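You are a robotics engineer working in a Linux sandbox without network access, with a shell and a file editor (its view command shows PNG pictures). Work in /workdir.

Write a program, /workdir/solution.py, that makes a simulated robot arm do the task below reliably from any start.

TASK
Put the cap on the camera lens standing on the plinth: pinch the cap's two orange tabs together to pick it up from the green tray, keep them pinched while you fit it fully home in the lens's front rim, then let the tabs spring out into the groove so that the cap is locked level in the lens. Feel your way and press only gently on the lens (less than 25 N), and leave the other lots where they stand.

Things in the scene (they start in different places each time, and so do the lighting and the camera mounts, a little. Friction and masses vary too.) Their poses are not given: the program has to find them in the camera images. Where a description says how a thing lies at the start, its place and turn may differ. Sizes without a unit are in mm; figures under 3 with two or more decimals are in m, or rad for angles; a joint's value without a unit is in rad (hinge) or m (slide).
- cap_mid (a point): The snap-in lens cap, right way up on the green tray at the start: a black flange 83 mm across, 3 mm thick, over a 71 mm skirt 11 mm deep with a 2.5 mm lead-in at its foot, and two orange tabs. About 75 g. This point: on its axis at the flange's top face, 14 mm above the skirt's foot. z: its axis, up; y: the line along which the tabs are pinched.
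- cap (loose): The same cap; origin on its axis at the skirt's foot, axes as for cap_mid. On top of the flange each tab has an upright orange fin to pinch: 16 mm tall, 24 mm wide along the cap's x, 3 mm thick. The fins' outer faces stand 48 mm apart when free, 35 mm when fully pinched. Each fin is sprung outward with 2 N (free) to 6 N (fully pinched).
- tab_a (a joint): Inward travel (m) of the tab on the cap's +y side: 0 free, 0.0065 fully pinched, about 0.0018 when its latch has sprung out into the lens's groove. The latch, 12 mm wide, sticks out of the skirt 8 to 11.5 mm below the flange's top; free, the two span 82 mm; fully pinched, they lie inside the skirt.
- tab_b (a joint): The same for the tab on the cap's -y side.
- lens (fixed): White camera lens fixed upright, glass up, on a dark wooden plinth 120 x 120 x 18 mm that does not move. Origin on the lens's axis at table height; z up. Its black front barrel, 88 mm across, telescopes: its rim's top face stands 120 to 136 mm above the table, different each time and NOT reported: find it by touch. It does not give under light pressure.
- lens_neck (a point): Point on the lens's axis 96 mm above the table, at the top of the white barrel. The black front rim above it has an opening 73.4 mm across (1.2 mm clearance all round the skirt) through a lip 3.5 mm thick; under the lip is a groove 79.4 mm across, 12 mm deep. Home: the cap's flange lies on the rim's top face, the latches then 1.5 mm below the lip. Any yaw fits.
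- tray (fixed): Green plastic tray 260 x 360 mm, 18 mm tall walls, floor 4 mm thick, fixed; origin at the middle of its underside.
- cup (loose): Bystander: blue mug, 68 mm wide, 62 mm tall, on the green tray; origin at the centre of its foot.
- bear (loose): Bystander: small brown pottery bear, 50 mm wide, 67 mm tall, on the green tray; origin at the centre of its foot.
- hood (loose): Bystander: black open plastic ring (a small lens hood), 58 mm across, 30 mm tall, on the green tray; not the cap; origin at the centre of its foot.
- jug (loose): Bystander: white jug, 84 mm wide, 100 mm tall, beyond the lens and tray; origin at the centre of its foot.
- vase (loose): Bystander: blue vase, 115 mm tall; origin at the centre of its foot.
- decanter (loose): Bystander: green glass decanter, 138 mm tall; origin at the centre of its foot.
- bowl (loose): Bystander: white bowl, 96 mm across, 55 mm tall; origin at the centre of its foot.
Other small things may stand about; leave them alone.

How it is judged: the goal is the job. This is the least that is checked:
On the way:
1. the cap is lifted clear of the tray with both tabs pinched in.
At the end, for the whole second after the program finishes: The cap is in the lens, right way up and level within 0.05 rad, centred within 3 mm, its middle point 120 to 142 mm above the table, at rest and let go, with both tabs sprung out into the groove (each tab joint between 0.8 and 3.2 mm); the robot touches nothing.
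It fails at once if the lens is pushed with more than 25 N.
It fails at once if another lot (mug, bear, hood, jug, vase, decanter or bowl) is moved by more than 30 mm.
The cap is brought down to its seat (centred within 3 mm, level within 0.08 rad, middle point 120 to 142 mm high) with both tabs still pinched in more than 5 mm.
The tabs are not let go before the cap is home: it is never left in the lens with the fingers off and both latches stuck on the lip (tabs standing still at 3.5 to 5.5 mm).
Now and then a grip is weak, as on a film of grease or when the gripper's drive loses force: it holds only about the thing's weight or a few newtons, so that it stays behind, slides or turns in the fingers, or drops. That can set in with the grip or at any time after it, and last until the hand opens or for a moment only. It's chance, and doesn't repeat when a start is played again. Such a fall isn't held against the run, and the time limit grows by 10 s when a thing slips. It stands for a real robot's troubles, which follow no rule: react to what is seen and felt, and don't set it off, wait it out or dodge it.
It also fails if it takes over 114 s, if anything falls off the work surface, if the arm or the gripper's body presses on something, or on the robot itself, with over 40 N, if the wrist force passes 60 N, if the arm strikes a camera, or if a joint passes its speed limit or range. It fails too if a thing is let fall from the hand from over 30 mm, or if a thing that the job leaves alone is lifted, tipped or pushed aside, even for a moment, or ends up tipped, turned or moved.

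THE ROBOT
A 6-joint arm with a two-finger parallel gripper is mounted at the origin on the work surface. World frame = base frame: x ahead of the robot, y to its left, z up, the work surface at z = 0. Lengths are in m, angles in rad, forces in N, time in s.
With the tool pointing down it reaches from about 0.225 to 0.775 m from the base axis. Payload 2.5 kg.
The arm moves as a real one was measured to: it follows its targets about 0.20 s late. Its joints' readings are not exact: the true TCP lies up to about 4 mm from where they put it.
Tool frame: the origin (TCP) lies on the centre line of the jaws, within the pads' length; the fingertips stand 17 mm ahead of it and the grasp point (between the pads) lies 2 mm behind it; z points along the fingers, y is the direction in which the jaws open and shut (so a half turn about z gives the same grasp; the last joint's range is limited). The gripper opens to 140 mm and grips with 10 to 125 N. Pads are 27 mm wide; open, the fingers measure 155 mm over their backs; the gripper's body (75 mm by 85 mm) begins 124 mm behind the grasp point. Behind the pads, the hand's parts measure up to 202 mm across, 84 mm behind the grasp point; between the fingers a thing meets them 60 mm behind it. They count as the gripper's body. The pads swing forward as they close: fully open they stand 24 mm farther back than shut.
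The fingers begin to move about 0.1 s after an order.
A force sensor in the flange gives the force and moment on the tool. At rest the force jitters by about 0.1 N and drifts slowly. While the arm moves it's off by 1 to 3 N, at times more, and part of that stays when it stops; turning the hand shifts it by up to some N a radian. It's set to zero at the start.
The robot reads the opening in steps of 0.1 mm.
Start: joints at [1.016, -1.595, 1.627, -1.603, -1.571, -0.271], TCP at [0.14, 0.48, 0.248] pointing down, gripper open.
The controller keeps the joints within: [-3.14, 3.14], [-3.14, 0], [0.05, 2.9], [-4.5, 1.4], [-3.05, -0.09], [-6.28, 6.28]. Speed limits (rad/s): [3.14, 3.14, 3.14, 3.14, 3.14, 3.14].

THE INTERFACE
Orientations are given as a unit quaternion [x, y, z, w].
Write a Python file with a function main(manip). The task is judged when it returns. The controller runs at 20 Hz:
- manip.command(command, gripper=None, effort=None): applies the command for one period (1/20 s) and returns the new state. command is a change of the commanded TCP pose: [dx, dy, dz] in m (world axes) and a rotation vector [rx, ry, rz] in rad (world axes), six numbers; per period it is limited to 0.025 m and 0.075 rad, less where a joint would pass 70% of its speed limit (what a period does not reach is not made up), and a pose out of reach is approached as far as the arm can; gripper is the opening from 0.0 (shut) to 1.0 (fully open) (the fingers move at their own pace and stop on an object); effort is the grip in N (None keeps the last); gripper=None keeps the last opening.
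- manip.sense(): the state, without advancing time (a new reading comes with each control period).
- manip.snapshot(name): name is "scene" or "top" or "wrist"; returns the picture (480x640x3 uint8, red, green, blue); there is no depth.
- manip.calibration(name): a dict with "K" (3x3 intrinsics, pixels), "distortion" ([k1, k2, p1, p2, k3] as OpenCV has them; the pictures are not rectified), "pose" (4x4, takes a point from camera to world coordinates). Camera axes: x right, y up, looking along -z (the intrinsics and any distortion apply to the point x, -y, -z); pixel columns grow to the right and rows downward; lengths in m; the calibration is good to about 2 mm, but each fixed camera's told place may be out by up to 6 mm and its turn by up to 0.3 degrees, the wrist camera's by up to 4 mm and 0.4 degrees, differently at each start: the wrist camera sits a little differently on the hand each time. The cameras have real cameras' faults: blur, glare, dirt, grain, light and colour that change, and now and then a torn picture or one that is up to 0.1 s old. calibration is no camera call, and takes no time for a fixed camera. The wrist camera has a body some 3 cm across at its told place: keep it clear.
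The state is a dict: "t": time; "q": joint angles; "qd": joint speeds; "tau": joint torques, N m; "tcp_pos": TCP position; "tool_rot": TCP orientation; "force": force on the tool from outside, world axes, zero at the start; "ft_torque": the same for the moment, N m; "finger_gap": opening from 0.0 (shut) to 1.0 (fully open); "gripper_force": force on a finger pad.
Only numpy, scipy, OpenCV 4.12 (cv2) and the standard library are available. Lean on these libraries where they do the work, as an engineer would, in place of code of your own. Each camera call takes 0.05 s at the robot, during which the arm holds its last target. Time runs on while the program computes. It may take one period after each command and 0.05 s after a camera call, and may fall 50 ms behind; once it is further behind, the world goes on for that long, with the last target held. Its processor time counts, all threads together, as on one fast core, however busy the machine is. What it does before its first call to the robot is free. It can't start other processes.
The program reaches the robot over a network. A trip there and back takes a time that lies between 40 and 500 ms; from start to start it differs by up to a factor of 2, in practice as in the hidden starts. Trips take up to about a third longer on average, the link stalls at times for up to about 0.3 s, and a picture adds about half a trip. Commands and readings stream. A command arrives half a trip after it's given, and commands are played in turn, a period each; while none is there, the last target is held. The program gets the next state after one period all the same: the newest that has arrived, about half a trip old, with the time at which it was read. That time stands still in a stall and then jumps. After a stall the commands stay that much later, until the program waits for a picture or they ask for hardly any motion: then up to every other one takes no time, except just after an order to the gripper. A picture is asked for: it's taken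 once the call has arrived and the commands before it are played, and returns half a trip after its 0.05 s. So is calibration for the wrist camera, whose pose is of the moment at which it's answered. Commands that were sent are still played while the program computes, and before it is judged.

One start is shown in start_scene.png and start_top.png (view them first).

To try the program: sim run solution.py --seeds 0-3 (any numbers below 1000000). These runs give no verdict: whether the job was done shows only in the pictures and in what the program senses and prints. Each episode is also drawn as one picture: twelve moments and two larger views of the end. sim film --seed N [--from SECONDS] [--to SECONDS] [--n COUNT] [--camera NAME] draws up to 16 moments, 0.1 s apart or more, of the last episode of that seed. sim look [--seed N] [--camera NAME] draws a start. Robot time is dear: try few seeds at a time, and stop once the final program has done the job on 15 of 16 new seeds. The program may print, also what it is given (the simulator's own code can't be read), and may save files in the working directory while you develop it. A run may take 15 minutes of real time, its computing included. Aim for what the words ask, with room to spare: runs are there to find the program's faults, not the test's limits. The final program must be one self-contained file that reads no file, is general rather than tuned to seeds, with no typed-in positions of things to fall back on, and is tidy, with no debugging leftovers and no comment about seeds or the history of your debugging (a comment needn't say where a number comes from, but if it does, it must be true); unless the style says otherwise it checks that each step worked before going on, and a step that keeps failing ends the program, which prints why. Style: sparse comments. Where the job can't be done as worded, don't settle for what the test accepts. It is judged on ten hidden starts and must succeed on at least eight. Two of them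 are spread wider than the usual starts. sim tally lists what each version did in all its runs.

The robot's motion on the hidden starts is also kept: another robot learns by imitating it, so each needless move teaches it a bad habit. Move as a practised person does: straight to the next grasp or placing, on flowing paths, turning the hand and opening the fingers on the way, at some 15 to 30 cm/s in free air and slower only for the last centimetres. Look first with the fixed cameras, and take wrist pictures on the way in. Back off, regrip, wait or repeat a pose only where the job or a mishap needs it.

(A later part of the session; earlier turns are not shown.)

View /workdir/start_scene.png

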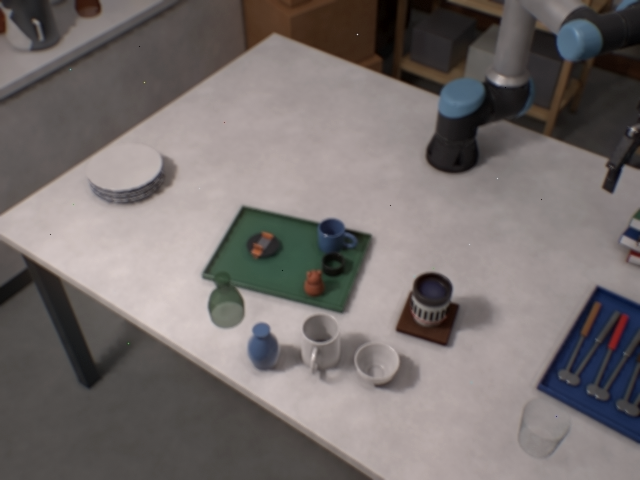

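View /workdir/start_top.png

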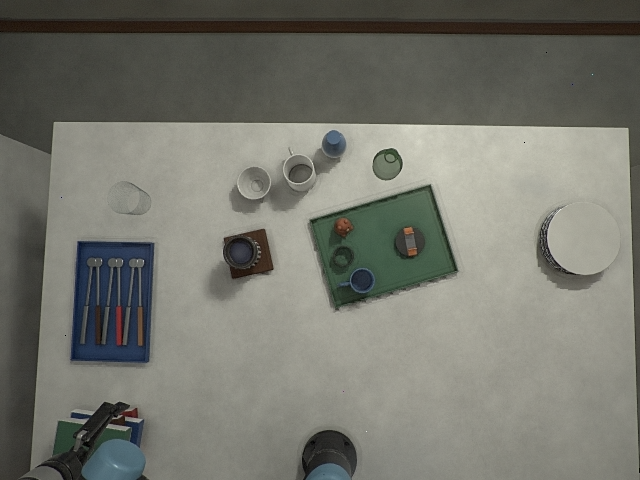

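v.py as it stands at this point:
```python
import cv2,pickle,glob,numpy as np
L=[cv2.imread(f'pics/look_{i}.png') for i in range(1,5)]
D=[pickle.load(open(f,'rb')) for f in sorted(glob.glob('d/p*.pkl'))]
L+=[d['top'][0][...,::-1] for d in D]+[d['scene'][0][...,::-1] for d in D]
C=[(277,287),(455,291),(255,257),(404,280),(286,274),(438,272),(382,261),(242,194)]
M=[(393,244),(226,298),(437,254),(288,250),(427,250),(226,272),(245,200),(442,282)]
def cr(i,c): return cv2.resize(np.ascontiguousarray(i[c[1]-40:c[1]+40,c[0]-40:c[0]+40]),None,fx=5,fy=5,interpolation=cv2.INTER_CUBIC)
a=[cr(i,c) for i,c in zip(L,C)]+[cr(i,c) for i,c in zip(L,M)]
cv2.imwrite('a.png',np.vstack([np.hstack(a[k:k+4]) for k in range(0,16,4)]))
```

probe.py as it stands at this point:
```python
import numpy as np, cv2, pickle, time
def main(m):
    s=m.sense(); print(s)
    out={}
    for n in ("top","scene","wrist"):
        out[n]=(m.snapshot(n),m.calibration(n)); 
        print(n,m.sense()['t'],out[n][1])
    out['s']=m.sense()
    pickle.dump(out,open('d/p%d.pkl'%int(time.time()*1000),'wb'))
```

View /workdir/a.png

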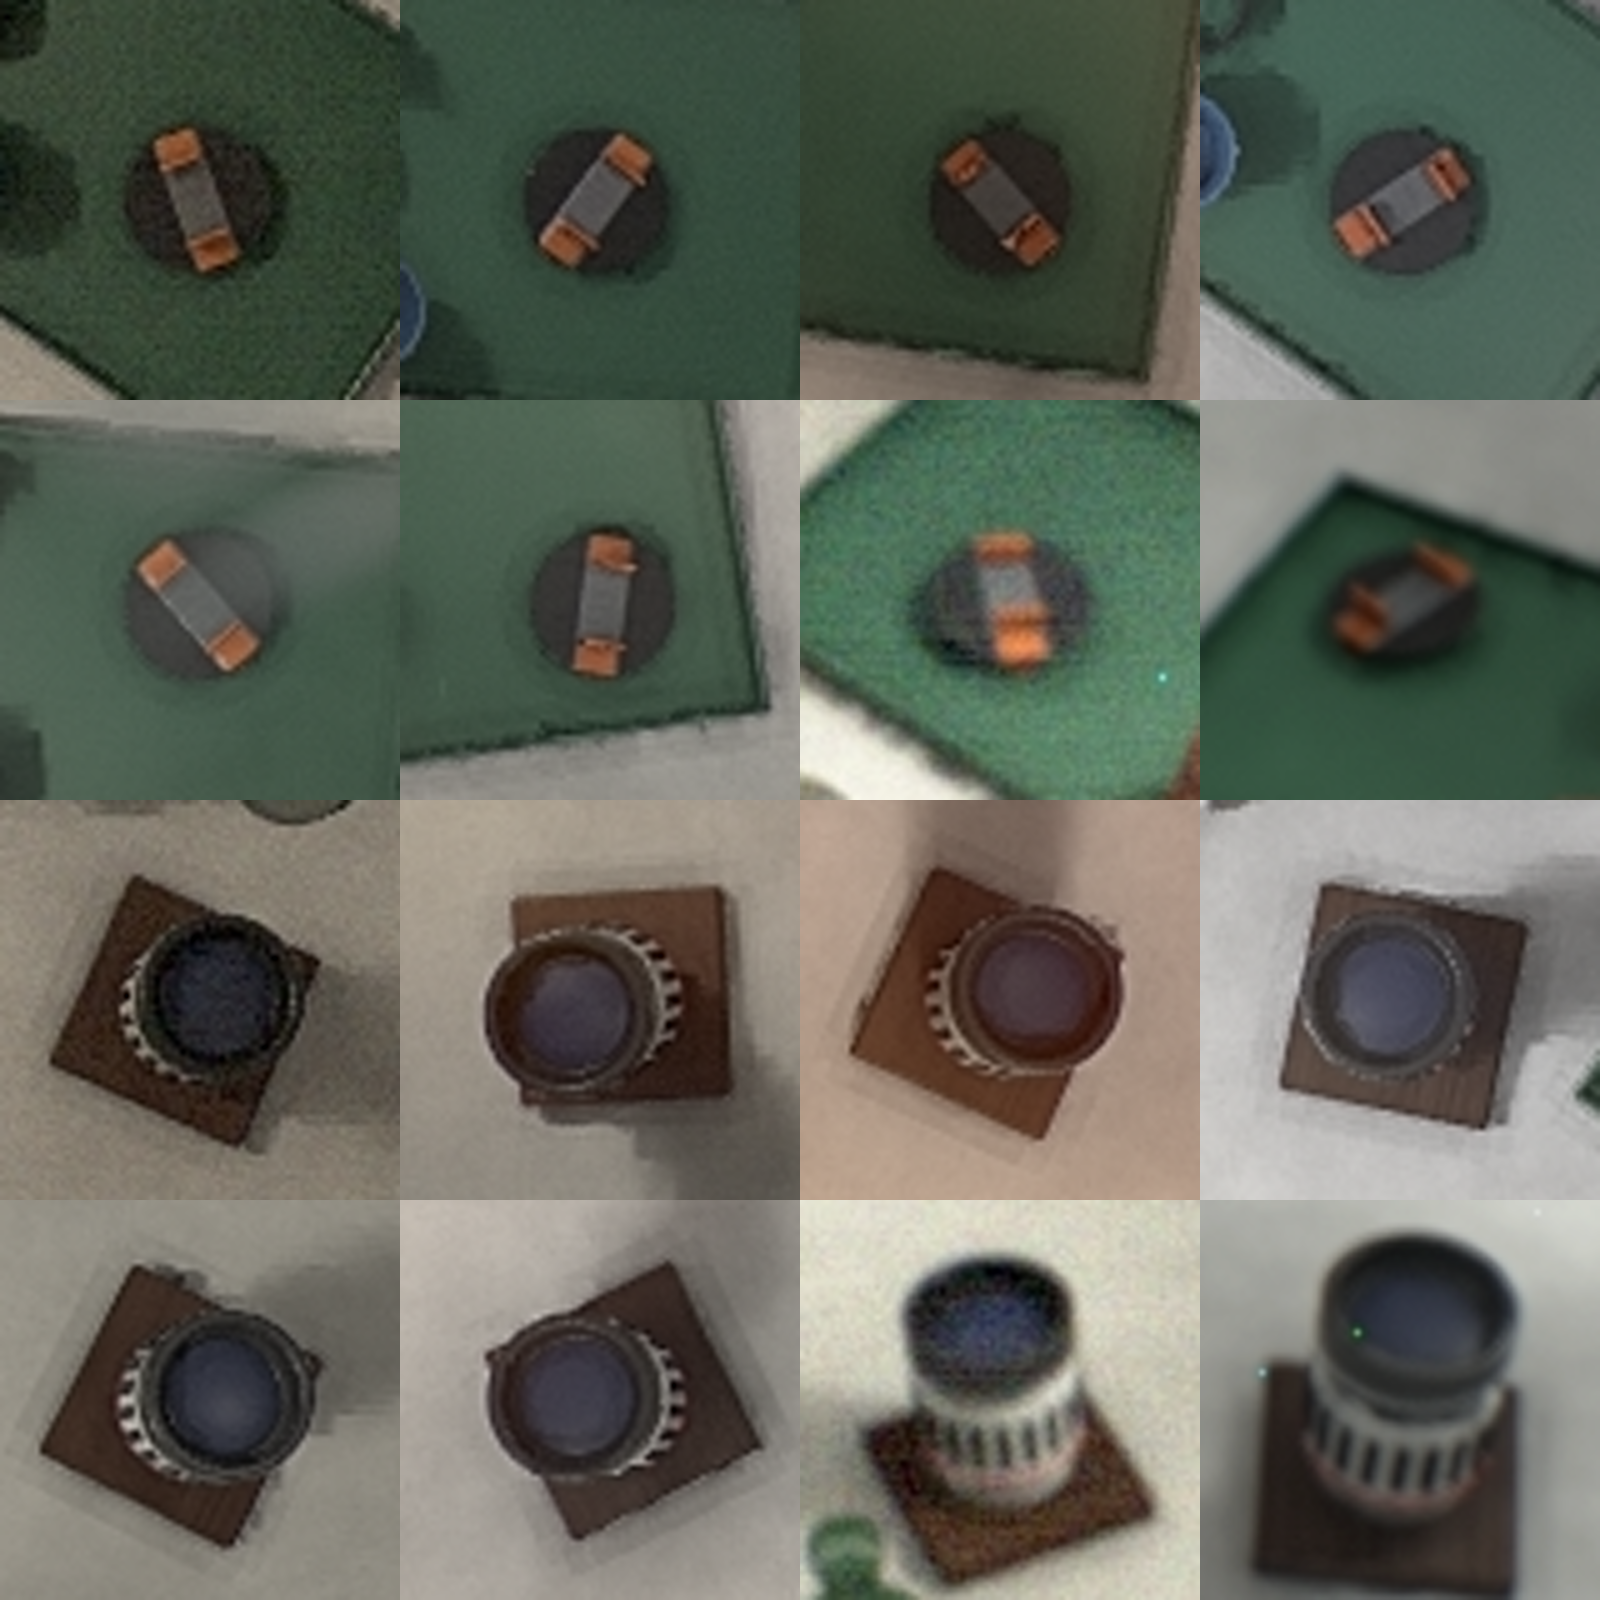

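```bash
cd /workdir; mkdir -p look; for s in $(seq 10 49); do p=$(sim look --seed $s --camera top | sed 's/picture: //'); mv $p look/top_$s.png; done; ls look | wc -l; sim tally
cat > coarse.py <<'E'
import cv2, numpy as np
from scipy.spatial.transform import Rotation as Rot
class View:
    def __init__(self, image, cal, pose=None):
        self.image = image
        self.K, self.dist = np.asarray(cal["K"], float), np.asarray(cal["distortion"], float)
        pose = np.asarray(cal["pose"] if pose is None else pose, float)
        self.R, self.origin = pose[:3, :3] * [1, -1, -1], pose[:3, 3]
    def project(self, points):
        p = (np.asarray(points) - self.origin) @ self.R
        x, y = p[..., 0] / p[..., 2], p[..., 1] / p[..., 2]
        k1, k2, p1, p2, k3 = self.dist
        r2 = x * x + y * y
        g = 1 + r2 * (k1 + r2 * (k2 + r2 * k3))
        u = x * g + 2 * p1 * x * y + p2 * (r2 + 2 * x * x)
        v = y * g + 2 * p2 * x * y + p1 * (r2 + 2 * y * y)
        return np.stack([self.K[0, 0] * u + self.K[0, 2], self.K[1, 1] * v + self.K[1, 2]], -1)
    def sample(self, points, image=None):
        uv = self.project(points).astype(np.float32)
        return cv2.remap(self.image if image is None else image, uv, None, cv2.INTER_LINEAR, borderMode=cv2.BORDER_REPLICATE)
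def grid(x0,x1,y0,y1,step,z):
    x,y=np.meshgrid(np.arange(x0,x1,step),np.arange(y0,y1,step),indexing='ij')
    return np.dstack([x,y,np.full_like(x,z)])
def channels(img):
    r,g,b=cv2.split(np.log(cv2.medianBlur(img,3).astype(np.float32)+12))
    return (r+g+b)/3, r-g, b-(r+g)/2
def mean(ch,mask):
    return cv2.filter2D(ch,-1,(mask/mask.sum()).astype(np.float32),borderType=cv2.BORDER_REPLICATE)
E
cat > v.py <<'E'
from coarse import *
import pickle,glob
d=pickle.load(open(sorted(glob.glob('d/p*.pkl'))[0],'rb'))
R=[]
for s in range(10,50):
    im=cv2.imread(f'look/top_{s}.png'); R.append(im[120:380,120:520])
cv2.imwrite('a.png',np.vstack([np.hstack(R[k:k+5]) for k in range(0,40,5)]))
E
python3 v.py
```

View /workdir/a.png

```text
40
version 1, probe.py: 2 runs, on seeds 0-1; peak wrist force 0 N, highest fall 0 mm, largest shift of a thing to be left alone 0 mm
The program as it stands hasn't run.
```

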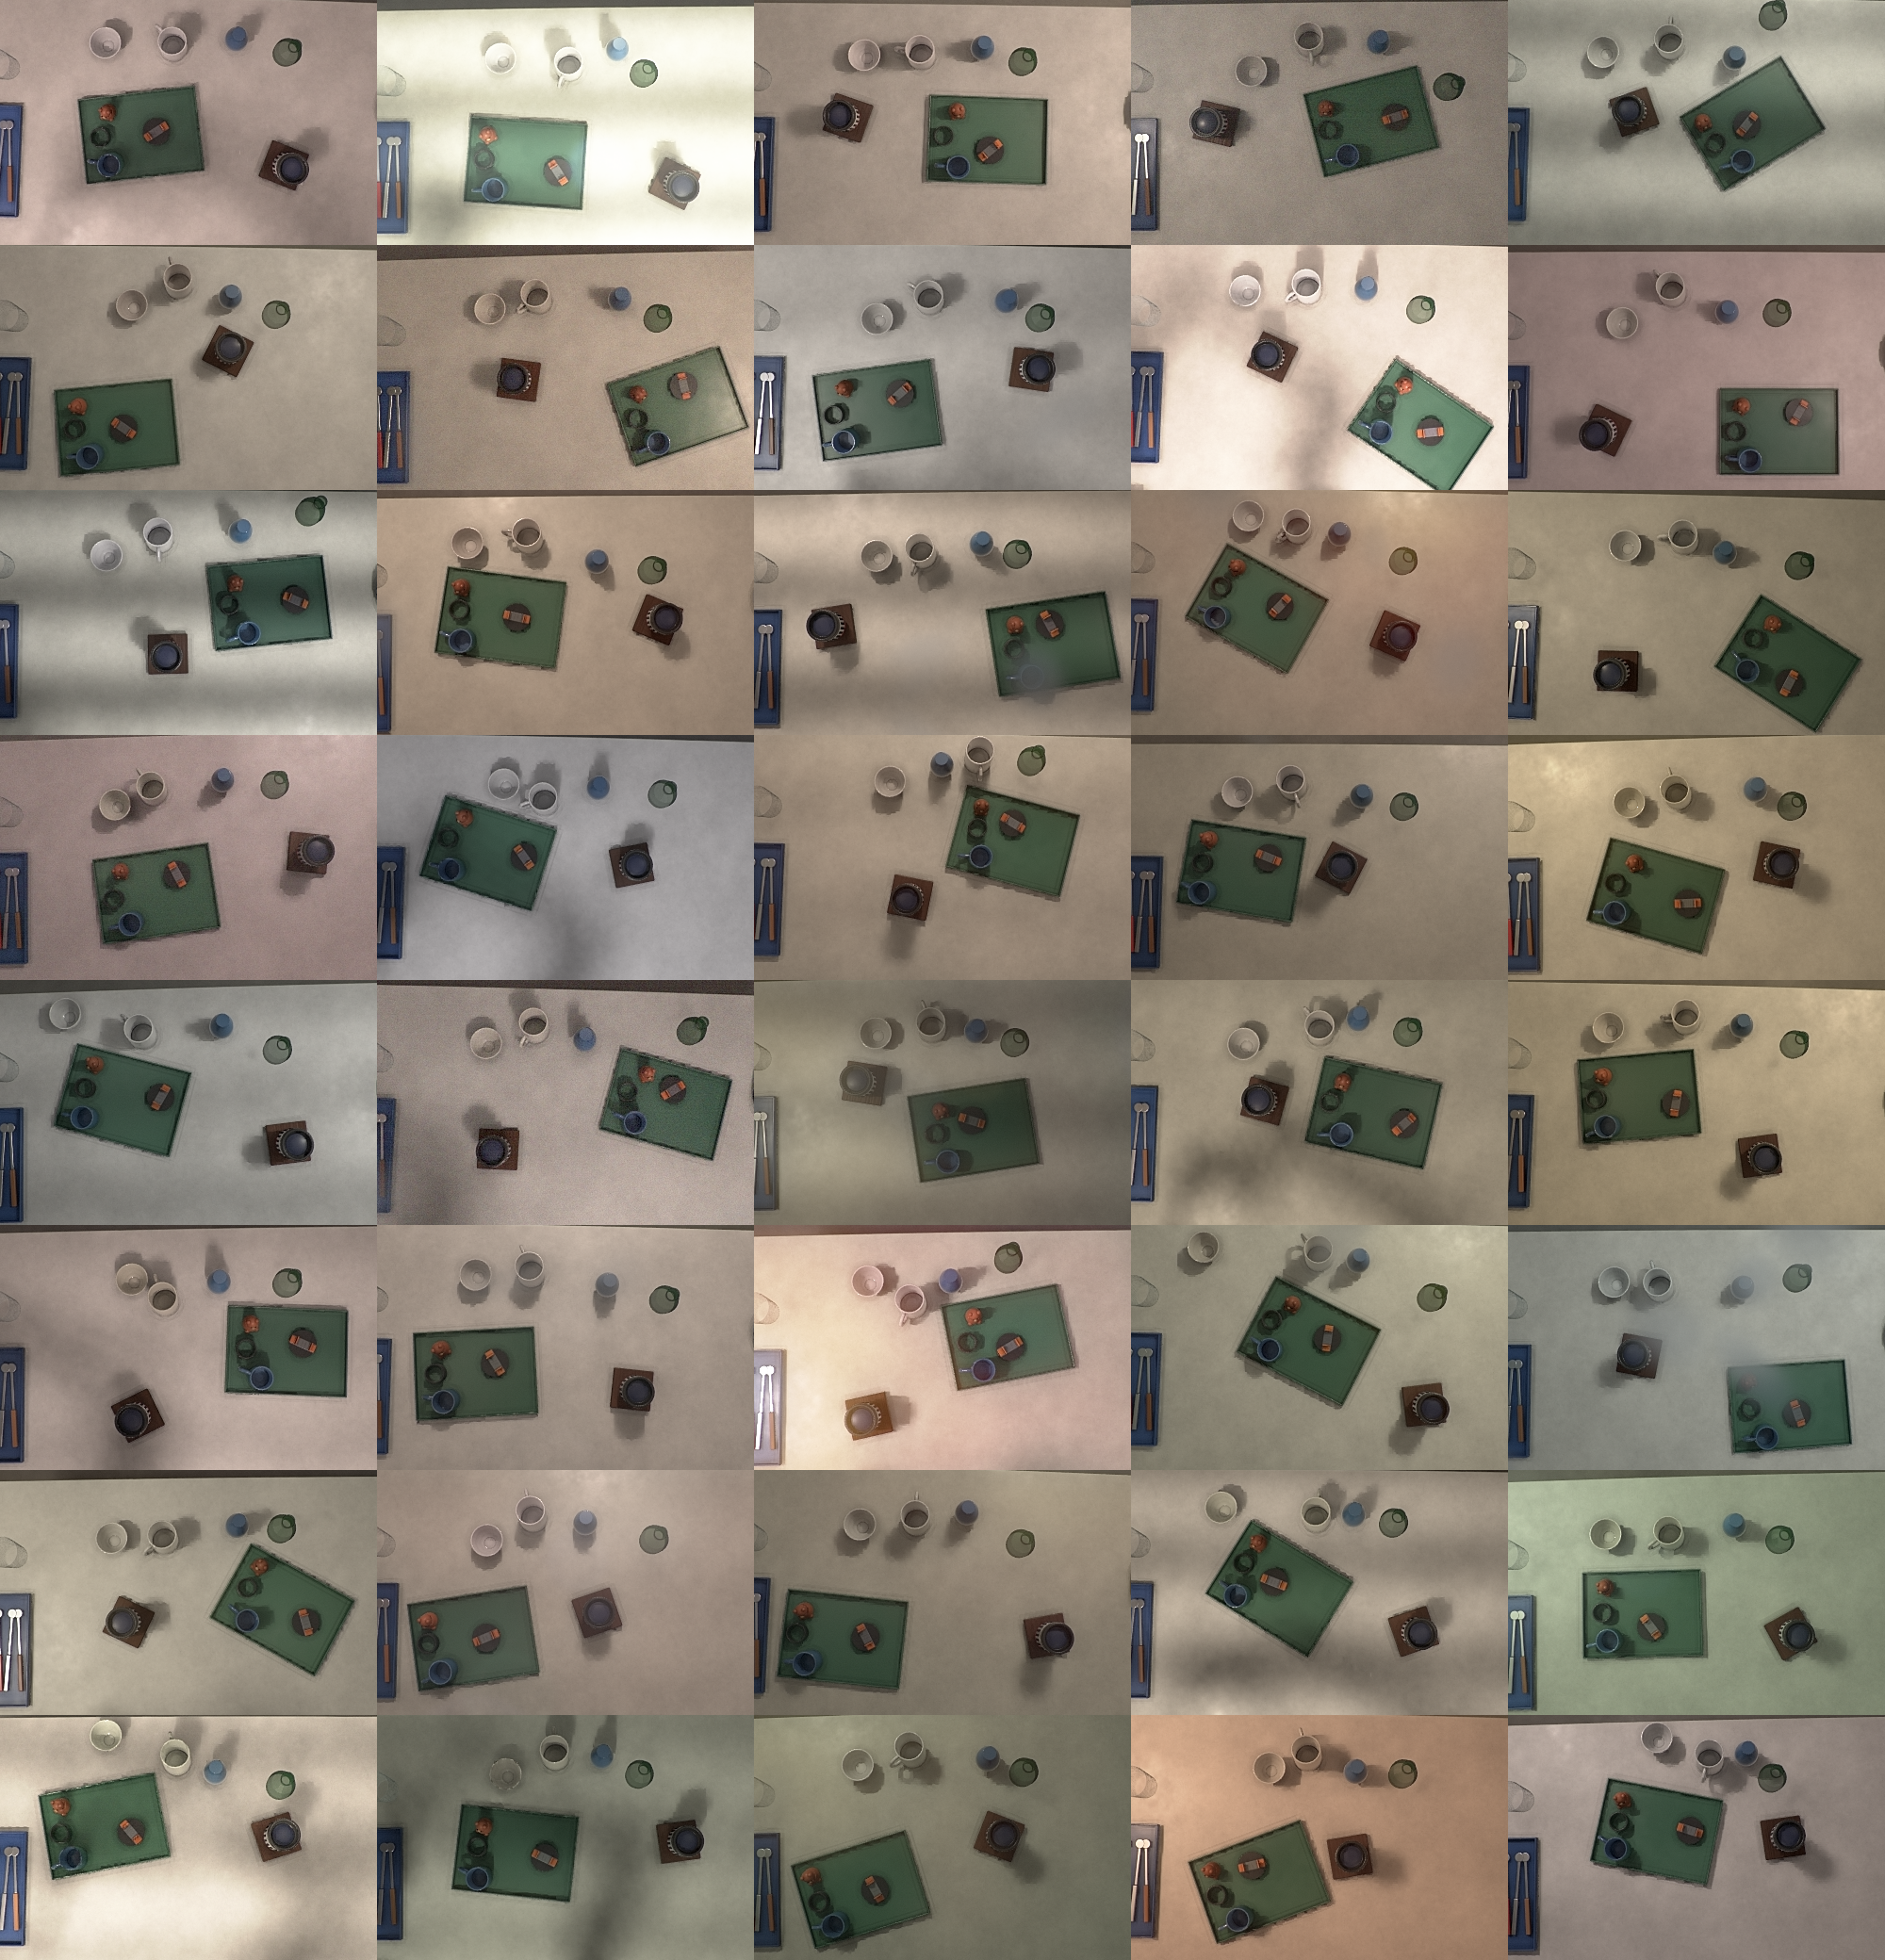

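```bash
cd /workdir; cat >> coarse.py <<'E'

STEP=0.003
def shifted(plane, dx, dy):
    M = np.float32([[1, 0, -dy / STEP], [0, 1, -dx / STEP]])
    return cv2.warpAffine(plane, M, plane.shape[::-1], flags=cv2.INTER_LINEAR, borderMode=cv2.BORDER_REPLICATE)
def cap_scores(view,G):
    lum,red,blue=channels(view.sample(G))
    o=cv2.GaussianBlur(red-0.5*blue,(0,0),1.3)
    out=[]
    for yaw in np.arange(18)*np.pi/18:
        c,s=np.cos(yaw),np.sin(yaw)
        at=lambda x,y: shifted(o,c*x-s*y,s*x+c*y)
        tabs=np.minimum(at(0,.030),at(0,-.030))
        rest=np.max([o]+[at(x,y) for x in(-.027,.027) for y in(-.022,0,.022)],0)
        out.append(tabs-rest)
    return np.array(out)
def ring(plane,r,n=12):
    return np.array([shifted(plane,r*np.cos(a),r*np.sin(a)) for a in np.arange(n)*2*np.pi/n])
def lens_scores(view,G):
    lum,red,blue=[cv2.GaussianBlur(c,(0,0),1.5) for c in channels(view.sample(G+[0,0,.018]))]
    lum2,red2,blue2=[cv2.GaussianBlur(c,(0,0),1.5) for c in channels(view.sample(G+[0,0,.120]))]
    edge=np.sort(ring(lum,.098)-ring(lum,.054),0)[2:8].mean(0)
    brown=np.median(ring(red,.054),0)-np.median(ring(red,.098),0)
    glass=cv2.GaussianBlur(blue2,(0,0),3)-np.median(ring(blue,.054),0)
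    rim=np.median(ring(lum,.098),0)-np.sort(ring(lum2,.037),0)[-3]
    return np.cbrt(edge.clip(0)*(brown+.02).clip(0)*glass.clip(0,.6)*rim.clip(0)),edge,brown,glass,rim
E
cat > v.py <<'E'
from coarse import *
import pickle,glob,time
d=pickle.load(open(sorted(glob.glob('d/p*.pkl'))[0],'rb'))
R=[]
def peaks(S):
    i=np.unravel_index(S.argmax(),S.shape); T=S.copy(); T[max(0,i[0]-25):i[0]+25,max(0,i[1]-25):i[1]+25]=-9
    return i,S[i],T.max()
for s in range(10,50):
    im=cv2.imread(f'look/top_{s}.png'); v=View(im[...,::-1].copy(),d['top'][1])
    G=grid(.15,.85,-.65,.65,STEP,0)
    t=time.time();S=cap_scores(v,G+[0,0,.021]);t1=time.time(); L=lens_scores(v,G);t2=time.time()
    i,a,b=peaks(S.max(0)); j,c,e=peaks(L[0])
    print(s,'%.2f %.2f | %.2f %.2f'%(a,b,c,e),np.round([x[j] for x in L[1:]],2),'%.2f %.2f'%(t1-t,t2-t1),G[i].round(2),G[j].round(2))
    A=np.linspace(0,6.3,30); C=np.c_[np.cos(A),np.sin(A),0*A]
    cv2.polylines(im,[v.project(G[i]+[0,0,.02]+.042*C).round().astype(np.int32),v.project(G[j]+[0,0,.128]+.044*C).round().astype(np.int32)],True,(0,255,255),1)
    R.append(im[120:380,120:520])
cv2.imwrite('a.png',np.vstack([np.hstack(R[k:k+5]) for k in range(0,40,5)]))
E
python3 v.py
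```

View /workdir/a.png

```text
10 0.59 0.31 | 0.36 0.05 [0.94 0.15 0.35 0.86] 0.06 0.16 [0.56 0.1  0.  ] [ 0.45 -0.27  0.  ]
11 0.48 0.19 | 0.15 0.05 [0.56 0.05 0.15 0.55] 0.05 0.10 [0.44 0.03 0.  ] [ 0.41 -0.31  0.  ]
12 0.59 0.26 | 0.38 0.05 [0.85 0.16 0.37 0.99] 0.05 0.13 [ 0.5  -0.13  0.  ] [0.6  0.29 0.  ]
13 0.54 0.19 | 0.20 0.06 [0.7  0.08 0.18 0.67] 0.05 0.13 [ 0.6  -0.21  0.  ] [0.58 0.31 0.  ]
14 0.55 0.29 | 0.37 0.06 [0.96 0.14 0.33 0.98] 0.05 0.11 [ 0.58 -0.14  0.  ] [0.61 0.2  0.  ]
15 0.61 0.31 | 0.40 0.04 [0.98 0.18 0.34 0.99] 0.05 0.11 [0.41 0.2  0.  ] [ 0.63 -0.1   0.  ]
16 0.46 0.34 | 0.48 0.05 [0.89 0.25 0.47 0.99] 0.04 0.12 [ 0.53 -0.34  0.  ] [0.55 0.15 0.  ]
17 0.54 0.19 | 0.46 0.05 [0.9  0.19 0.44 1.14] 0.05 0.11 [0.51 0.14 0.  ] [ 0.57 -0.25  0.  ]
18 0.57 0.30 | 0.40 0.07 [0.98 0.15 0.4  1.01] 0.04 0.12 [ 0.39 -0.31  0.  ] [0.62 0.15 0.  ]
19 0.43 0.27 | 0.46 0.05 [0.93 0.23 0.45 0.95] 0.06 0.11 [ 0.45 -0.29  0.  ] [0.4  0.28 0.  ]
20 0.58 0.32 | 0.39 0.09 [0.89 0.15 0.38 1.03] 0.05 0.11 [ 0.62 -0.31  0.  ] [0.46 0.07 0.  ]
21 0.57 0.28 | 0.54 0.07 [1.03 0.27 0.49 1.04] 0.05 0.12 [0.57 0.15 0.  ] [ 0.56 -0.27  0.  ]
22 0.60 0.29 | 0.42 0.13 [0.97 0.17 0.41 1.01] 0.05 0.11 [ 0.55 -0.31  0.  ] [0.54 0.33 0.  ]
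23 0.52 0.30 | 0.47 0.12 [0.84 0.34 0.39 0.92] 0.05 0.09 [0.6  0.13 0.  ] [ 0.51 -0.21  0.  ]
24 0.62 0.26 | 0.50 0.07 [1.13 0.22 0.46 1.01] 0.06 0.13 [ 0.37 -0.26  0.  ] [0.41 0.24 0.  ]
25 0.59 0.31 | 0.27 0.04 [0.79 0.1  0.25 0.82] 0.05 0.11 [0.53 0.05 0.  ] [ 0.59 -0.35  0.  ]
26 0.58 0.29 | 0.37 0.06 [0.96 0.12 0.33 1.14] 0.05 0.13 [0.59 0.13 0.  ] [ 0.56 -0.19  0.  ]
27 0.73 0.25 | 0.46 0.06 [0.9  0.24 0.41 1.03] 0.05 0.11 [ 0.71 -0.15  0.  ] [0.46 0.11 0.  ]
28 0.59 0.31 | 0.36 0.06 [0.79 0.15 0.37 0.95] 0.05 0.13 [0.58 0.16 0.  ] [ 0.55 -0.06  0.  ]
29 0.63 0.23 | 0.49 0.07 [1.01 0.21 0.43 1.17] 0.05 0.12 [0.45 0.03 0.  ] [ 0.56 -0.23  0.  ]
30 0.61 0.32 | 0.43 0.12 [0.97 0.2  0.37 1.01] 0.05 0.12 [0.6  0.09 0.  ] [ 0.46 -0.28  0.  ]
31 0.61 0.22 | 0.46 0.04 [0.96 0.19 0.48 0.99] 0.05 0.13 [ 0.62 -0.31  0.  ] [0.44 0.21 0.  ]
32 0.49 0.09 | 0.11 0.05 [0.47 0.05 0.09 0.43] 0.05 0.10 [ 0.53 -0.08  0.  ] [0.64 0.24 0.  ]
33 0.62 0.31 | 0.41 0.11 [0.93 0.18 0.41 0.91] 0.05 0.12 [ 0.52 -0.24  0.  ] [0.59 0.18 0.  ]
34 0.61 0.26 | 0.48 0.08 [0.98 0.21 0.43 1.13] 0.06 0.12 [0.58 0.07 0.  ] [ 0.42 -0.18  0.  ]
35 0.63 0.24 | 0.46 0.13 [1.11 0.19 0.42 1.01] 0.06 0.13 [ 0.59 -0.33  0.  ] [0.38 0.17 0.  ]
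36 0.56 0.29 | 0.42 0.05 [0.95 0.18 0.37 1.03] 0.05 0.11 [0.54 0.22 0.  ] [ 0.45 -0.19  0.  ]
37 0.50 0.26 | 0.34 0.09 [0.65 0.23 0.34 0.69] 0.05 0.10 [ 0.58 -0.19  0.  ] [0.38 0.22 0.  ]
38 0.60 0.33 | 0.48 0.05 [0.97 0.21 0.47 1.05] 0.05 0.11 [ 0.61 -0.01  0.  ] [ 0.41 -0.3   0.  ]
39 0.49 0.32 | 0.17 0.11 [0.61 0.05 0.2  0.59] 0.06 0.11 [ 0.38 -0.29  0.  ] [0.56 0.19 0.  ]
40 0.58 0.15 | 0.37 0.05 [0.95 0.16 0.33 0.93] 0.04 0.11 [ 0.49 -0.33  0.  ] [0.5  0.19 0.  ]
41 0.54 0.22 | 0.23 0.04 [0.66 0.1  0.2  0.75] 0.04 0.11 [0.45 0.24 0.  ] [ 0.52 -0.08  0.  ]
42 0.61 0.23 | 0.38 0.04 [0.83 0.19 0.35 0.89] 0.05 0.11 [0.45 0.24 0.  ] [ 0.45 -0.3   0.  ]
43 0.57 0.31 | 0.43 0.06 [0.87 0.21 0.43 0.91] 0.05 0.11 [0.62 0.15 0.  ] [ 0.47 -0.27  0.  ]
44 0.56 0.21 | 0.43 0.06 [0.88 0.21 0.41 0.95] 0.04 0.13 [0.48 0.15 0.  ] [ 0.46 -0.27  0.  ]
45 0.65 0.31 | 0.37 0.08 [0.87 0.17 0.4  0.76] 0.05 0.12 [0.6  0.18 0.  ] [ 0.58 -0.25  0.  ]
46 0.62 0.31 | 0.40 0.07 [0.9  0.16 0.39 1.  ] 0.05 0.12 [0.52 0.07 0.  ] [ 0.57 -0.33  0.  ]
47 0.58 0.21 | 0.38 0.06 [0.78 0.2  0.35 0.93] 0.05 0.12 [0.43 0.21 0.  ] [ 0.58 -0.16  0.  ]
48 0.54 0.17 | 0.39 0.08 [0.79 0.17 0.4  1.04] 0.05 0.11 [0.5  0.21 0.  ] [ 0.53 -0.08  0.  ]
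49 0.62 0.29 | 0.54 0.07 [1.14 0.23 0.51 1.06] 0.06 0.13 [0.6  0.03 0.  ] [ 0.58 -0.25  0.  ]
```

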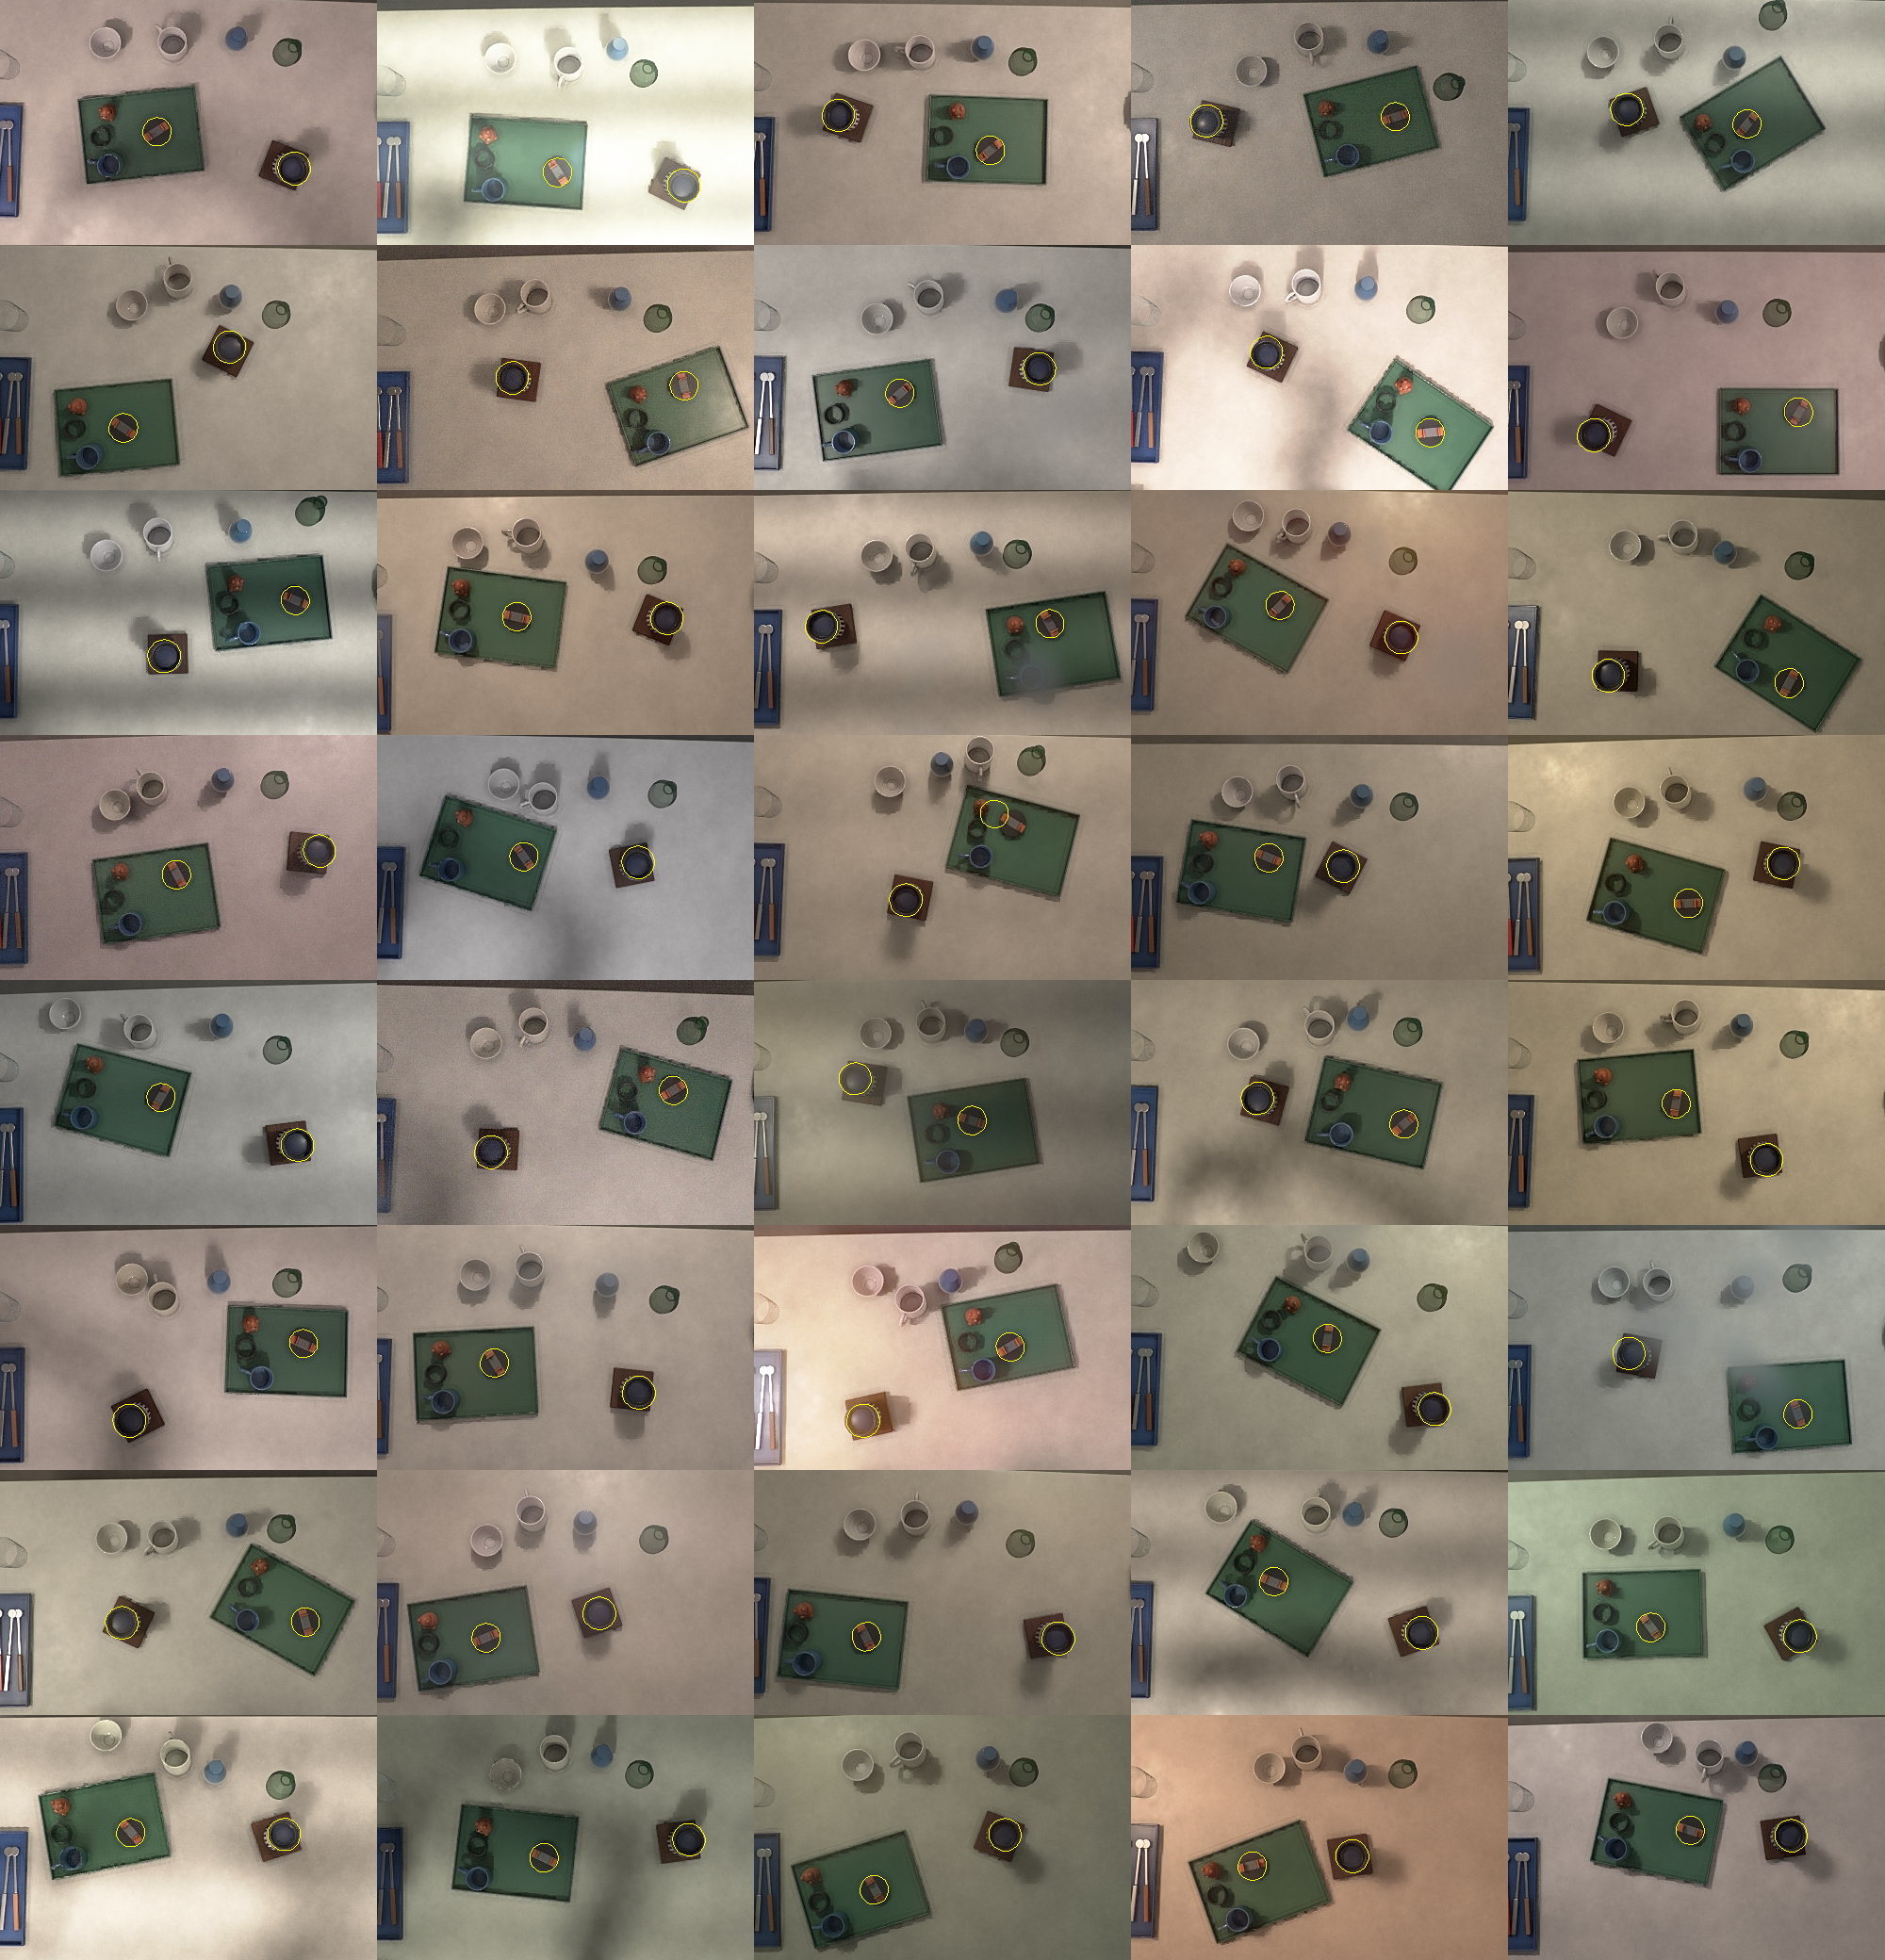

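```bash
cd /workdir; python3 - <<'E'
s=open('coarse.py').read()
s=s.replace("""        out.append(tabs-rest)""","""        al=lambda x,y: shifted(l,c*x-s*y,s*x+c*y)
        strip=np.minimum(al(0,.009),al(0,-.009))-np.maximum(al(.027,0),al(-.027,0))
        out.append(np.cbrt((tabs-rest).clip(0)**2*strip.clip(0,.4)))""").replace("    out=[]\n","    out=[];l=cv2.GaussianBlur(lum,(0,0),1.3)\n")
open('coarse.py','w').write(s)
E
python3 v.py | cut -c1-14 | paste - - - -
cat coarse.py > probe.py; cat >> probe.py <<'E'
import pickle,time
def down(yaw): return Rot.from_euler('z',yaw)*Rot.from_euler('x',np.pi)
def wrap(a): return (a+np.pi)%(2*np.pi)-np.pi
def main(m):
    out={'log':[],'pics':[]}
    s=m.sense()
    P=np.array(s['tcp_pos']); Y=[Rot.from_quat(s['tool_rot']).as_euler('ZYX')[0]]
    def step(p,yaw,g=None,e=None,tag=''):
        s=m.command([*(p-P),0,0,yaw-Y[0]],g,e); P[:]=p;Y[0]=yaw
        out['log'].append((tag,p.copy(),yaw,s)); return s
    def move(p,yaw=None,g=None,v=.25,tag='move'):
        p0=P.copy();y0=Y[0];yaw=y0 if yaw is None else yaw
        n=int(max(np.linalg.norm(p-p0)/v*1.5,abs(yaw-y0)*1.3,.4)*20)
        for i in range(1,n+1):
            u=i/n;u=u*u*(3-2*u); step(p0+(p-p0)*u,y0+(yaw-y0)*u,g,tag=tag)
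    def hold(n,g=None,e=None,tag='hold'):
        for i in range(n): s=step(P.copy(),Y[0],g,e,tag)
        return s
    def pic(tag,n='wrist'):
        if n=='wrist': hold(6)
        im=m.snapshot(n);s=m.sense();c=m.calibration(n);out['pics'].append((tag,im,c,s));return View(im,c)
    try:
        v=pic('top','top');pic('scene','scene')
        G=grid(.15,.85,-.65,.65,STEP,0)
        S=cap_scores(v,G+[0,0,.021]);k,i,j=np.unravel_index(S.argmax(),S.shape);cap=G[i,j];yaw=k*np.pi/18
        L=lens_scores(v,G)[0];lens=G[np.unravel_index(L.argmax(),L.shape)]
        yaw=Y[0]+wrap(2*(yaw-Y[0]))/2
        print(cap,yaw,lens)
        move(cap+[0,0,.2],yaw,66/140)
        move(cap+[0,0,.12]); v=pic('cap120')
        G2=grid(cap[0]-.09,cap[0]+.09,cap[1]-.09,cap[1]+.09,STEP,0)
        S=cap_scores(v,G2+[0,0,.021]);k,i,j=np.unravel_index(S.argmax(),S.shape);cap=G2[i,j];yaw=yaw+wrap(2*(k*np.pi/18-yaw))/2
        print(cap,yaw)
        move(cap+[0,0,.075],yaw); pic('cap75')
        move(cap+[0,0,.046],yaw); pic('cap46')
        f0=hold(4)['force']
        for i in range(200):
            s=step(P-[0,0,.0001],Y[0],tag='touchcap')
            if s['force'][2]-f0[2]>4:break
        s=hold(12,tag='touchcap');print('touch',s['tcp_pos'],P,s['force']-f0)
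        move(np.r_[P[:2],s['tcp_pos'][2]+.005])
        s=hold(30,0.0,40,'close');print(s['finger_gap']*140,s['gripper_force']);pic('held')
        move(P+[0,0,.18]);pic('lifted')
        d=lens-cap;h=np.arctan2(d[1],d[0]);h=Y[0]+wrap(h-Y[0]);e=np.array([np.cos(h),np.sin(h),0])
        move(lens-e*.1+[0,0,.2],h);pic('l100')
        move(lens-e*.075+[0,0,.19],h);pic('l75')
        move(lens-e*.05+[0,0,.2],h);pic('l50')
        move(lens+[0,0,.19],h);pic('l0')
        move(lens+[0,0,.175],h)
        f0=hold(10)['force']
        for i in range(400):
            s=step(P-[0,0,.0001],Y[0],tag='touchlens')
            if s['force'][2]-f0[2]>5:break
        s=hold(20,tag='touchlens');print('touch',s['tcp_pos'],P,s['force']-f0);pic('on')
    finally:
        pickle.dump(out,open('d/q%d.pkl'%int(time.time()*1000),'wb'))
E
sim run probe.py --seeds 0-1
```

```text
10 0.51 0.11 |	11 0.35 0.12 |	12 0.47 0.12 |	13 0.46 0.06 |
14 0.46 0.07 |	15 0.53 0.15 |	16 0.38 0.11 |	17 0.45 0.12 |
18 0.51 0.15 |	19 0.30 0.08 |	20 0.46 0.18 |	21 0.51 0.14 |
22 0.46 0.17 |	23 0.47 0.13 |	24 0.54 0.07 |	25 0.52 0.14 |
26 0.51 0.11 |	27 0.50 0.13 |	28 0.52 0.15 |	29 0.54 0.14 |
30 0.53 0.16 |	31 0.53 0.14 |	32 0.37 0.05 |	33 0.50 0.18 |
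34 0.50 0.13 |	35 0.54 0.12 |	36 0.49 0.12 |	37 0.44 0.10 |
38 0.52 0.14 |	39 0.41 0.14 |	40 0.51 0.10 |	41 0.48 0.12 |
42 0.53 0.09 |	43 0.51 0.07 |	44 0.49 0.09 |	45 0.55 0.12 |
46 0.54 0.15 |	47 0.48 0.11 |	48 0.45 0.10 |	49 0.54 0.17 |
seed 0: ran (49.69 s, 0.26 s of it while the program computed)
  peaks (forces smoothed over 0.04 s; joint_speed as a share of its limit): {'wrist_N': 18.72, 'joint_speed': 0.44}
  printed:
    [0.51  0.106 0.   ] 2.2689280275926285 [ 0.576 -0.281  0.   ]
    [0.51  0.103 0.   ] 2.2689280275926285
    touch [0.51065241 0.10283189 0.02907397] [0.51  0.103 0.028] [-3.41560667 -0.32038779 17.84784121]
    31.438999999999993 38.80218207836151
    touch [ 0.57625215 -0.28122841  0.15498773] [ 0.576  -0.281   0.1539] [-3.15520262  1.01731347 12.39950569]
seed 1: ran (46.75 s, 0.26 s of it while the program computed)
  peaks (forces smoothed over 0.04 s; joint_speed as a share of its limit): {'wrist_N': 16.05, 'joint_speed': 0.25}
  printed:
    [ 0.504 -0.311  0.   ] 1.3962634015954636 [0.522 0.283 0.   ]
    [ 0.507 -0.32   0.   ] 1.3962634015954636
    touch [ 0.50733671 -0.32046208  0.02882469] [ 0.507  -0.32    0.0277] [-2.77408454  1.63065855 15.06145858]
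    31.289999999999996 39.894710183143616
    touch [0.52235401 0.28308806 0.16404781] [0.522  0.283  0.1629] [-3.48293871 -1.33311058 14.16664969]
seed 0 drawn, picture: /workdir/pics/film_4_0.png
seed 1 drawn, picture: /workdir/pics/film_4_1.png
2 run
```

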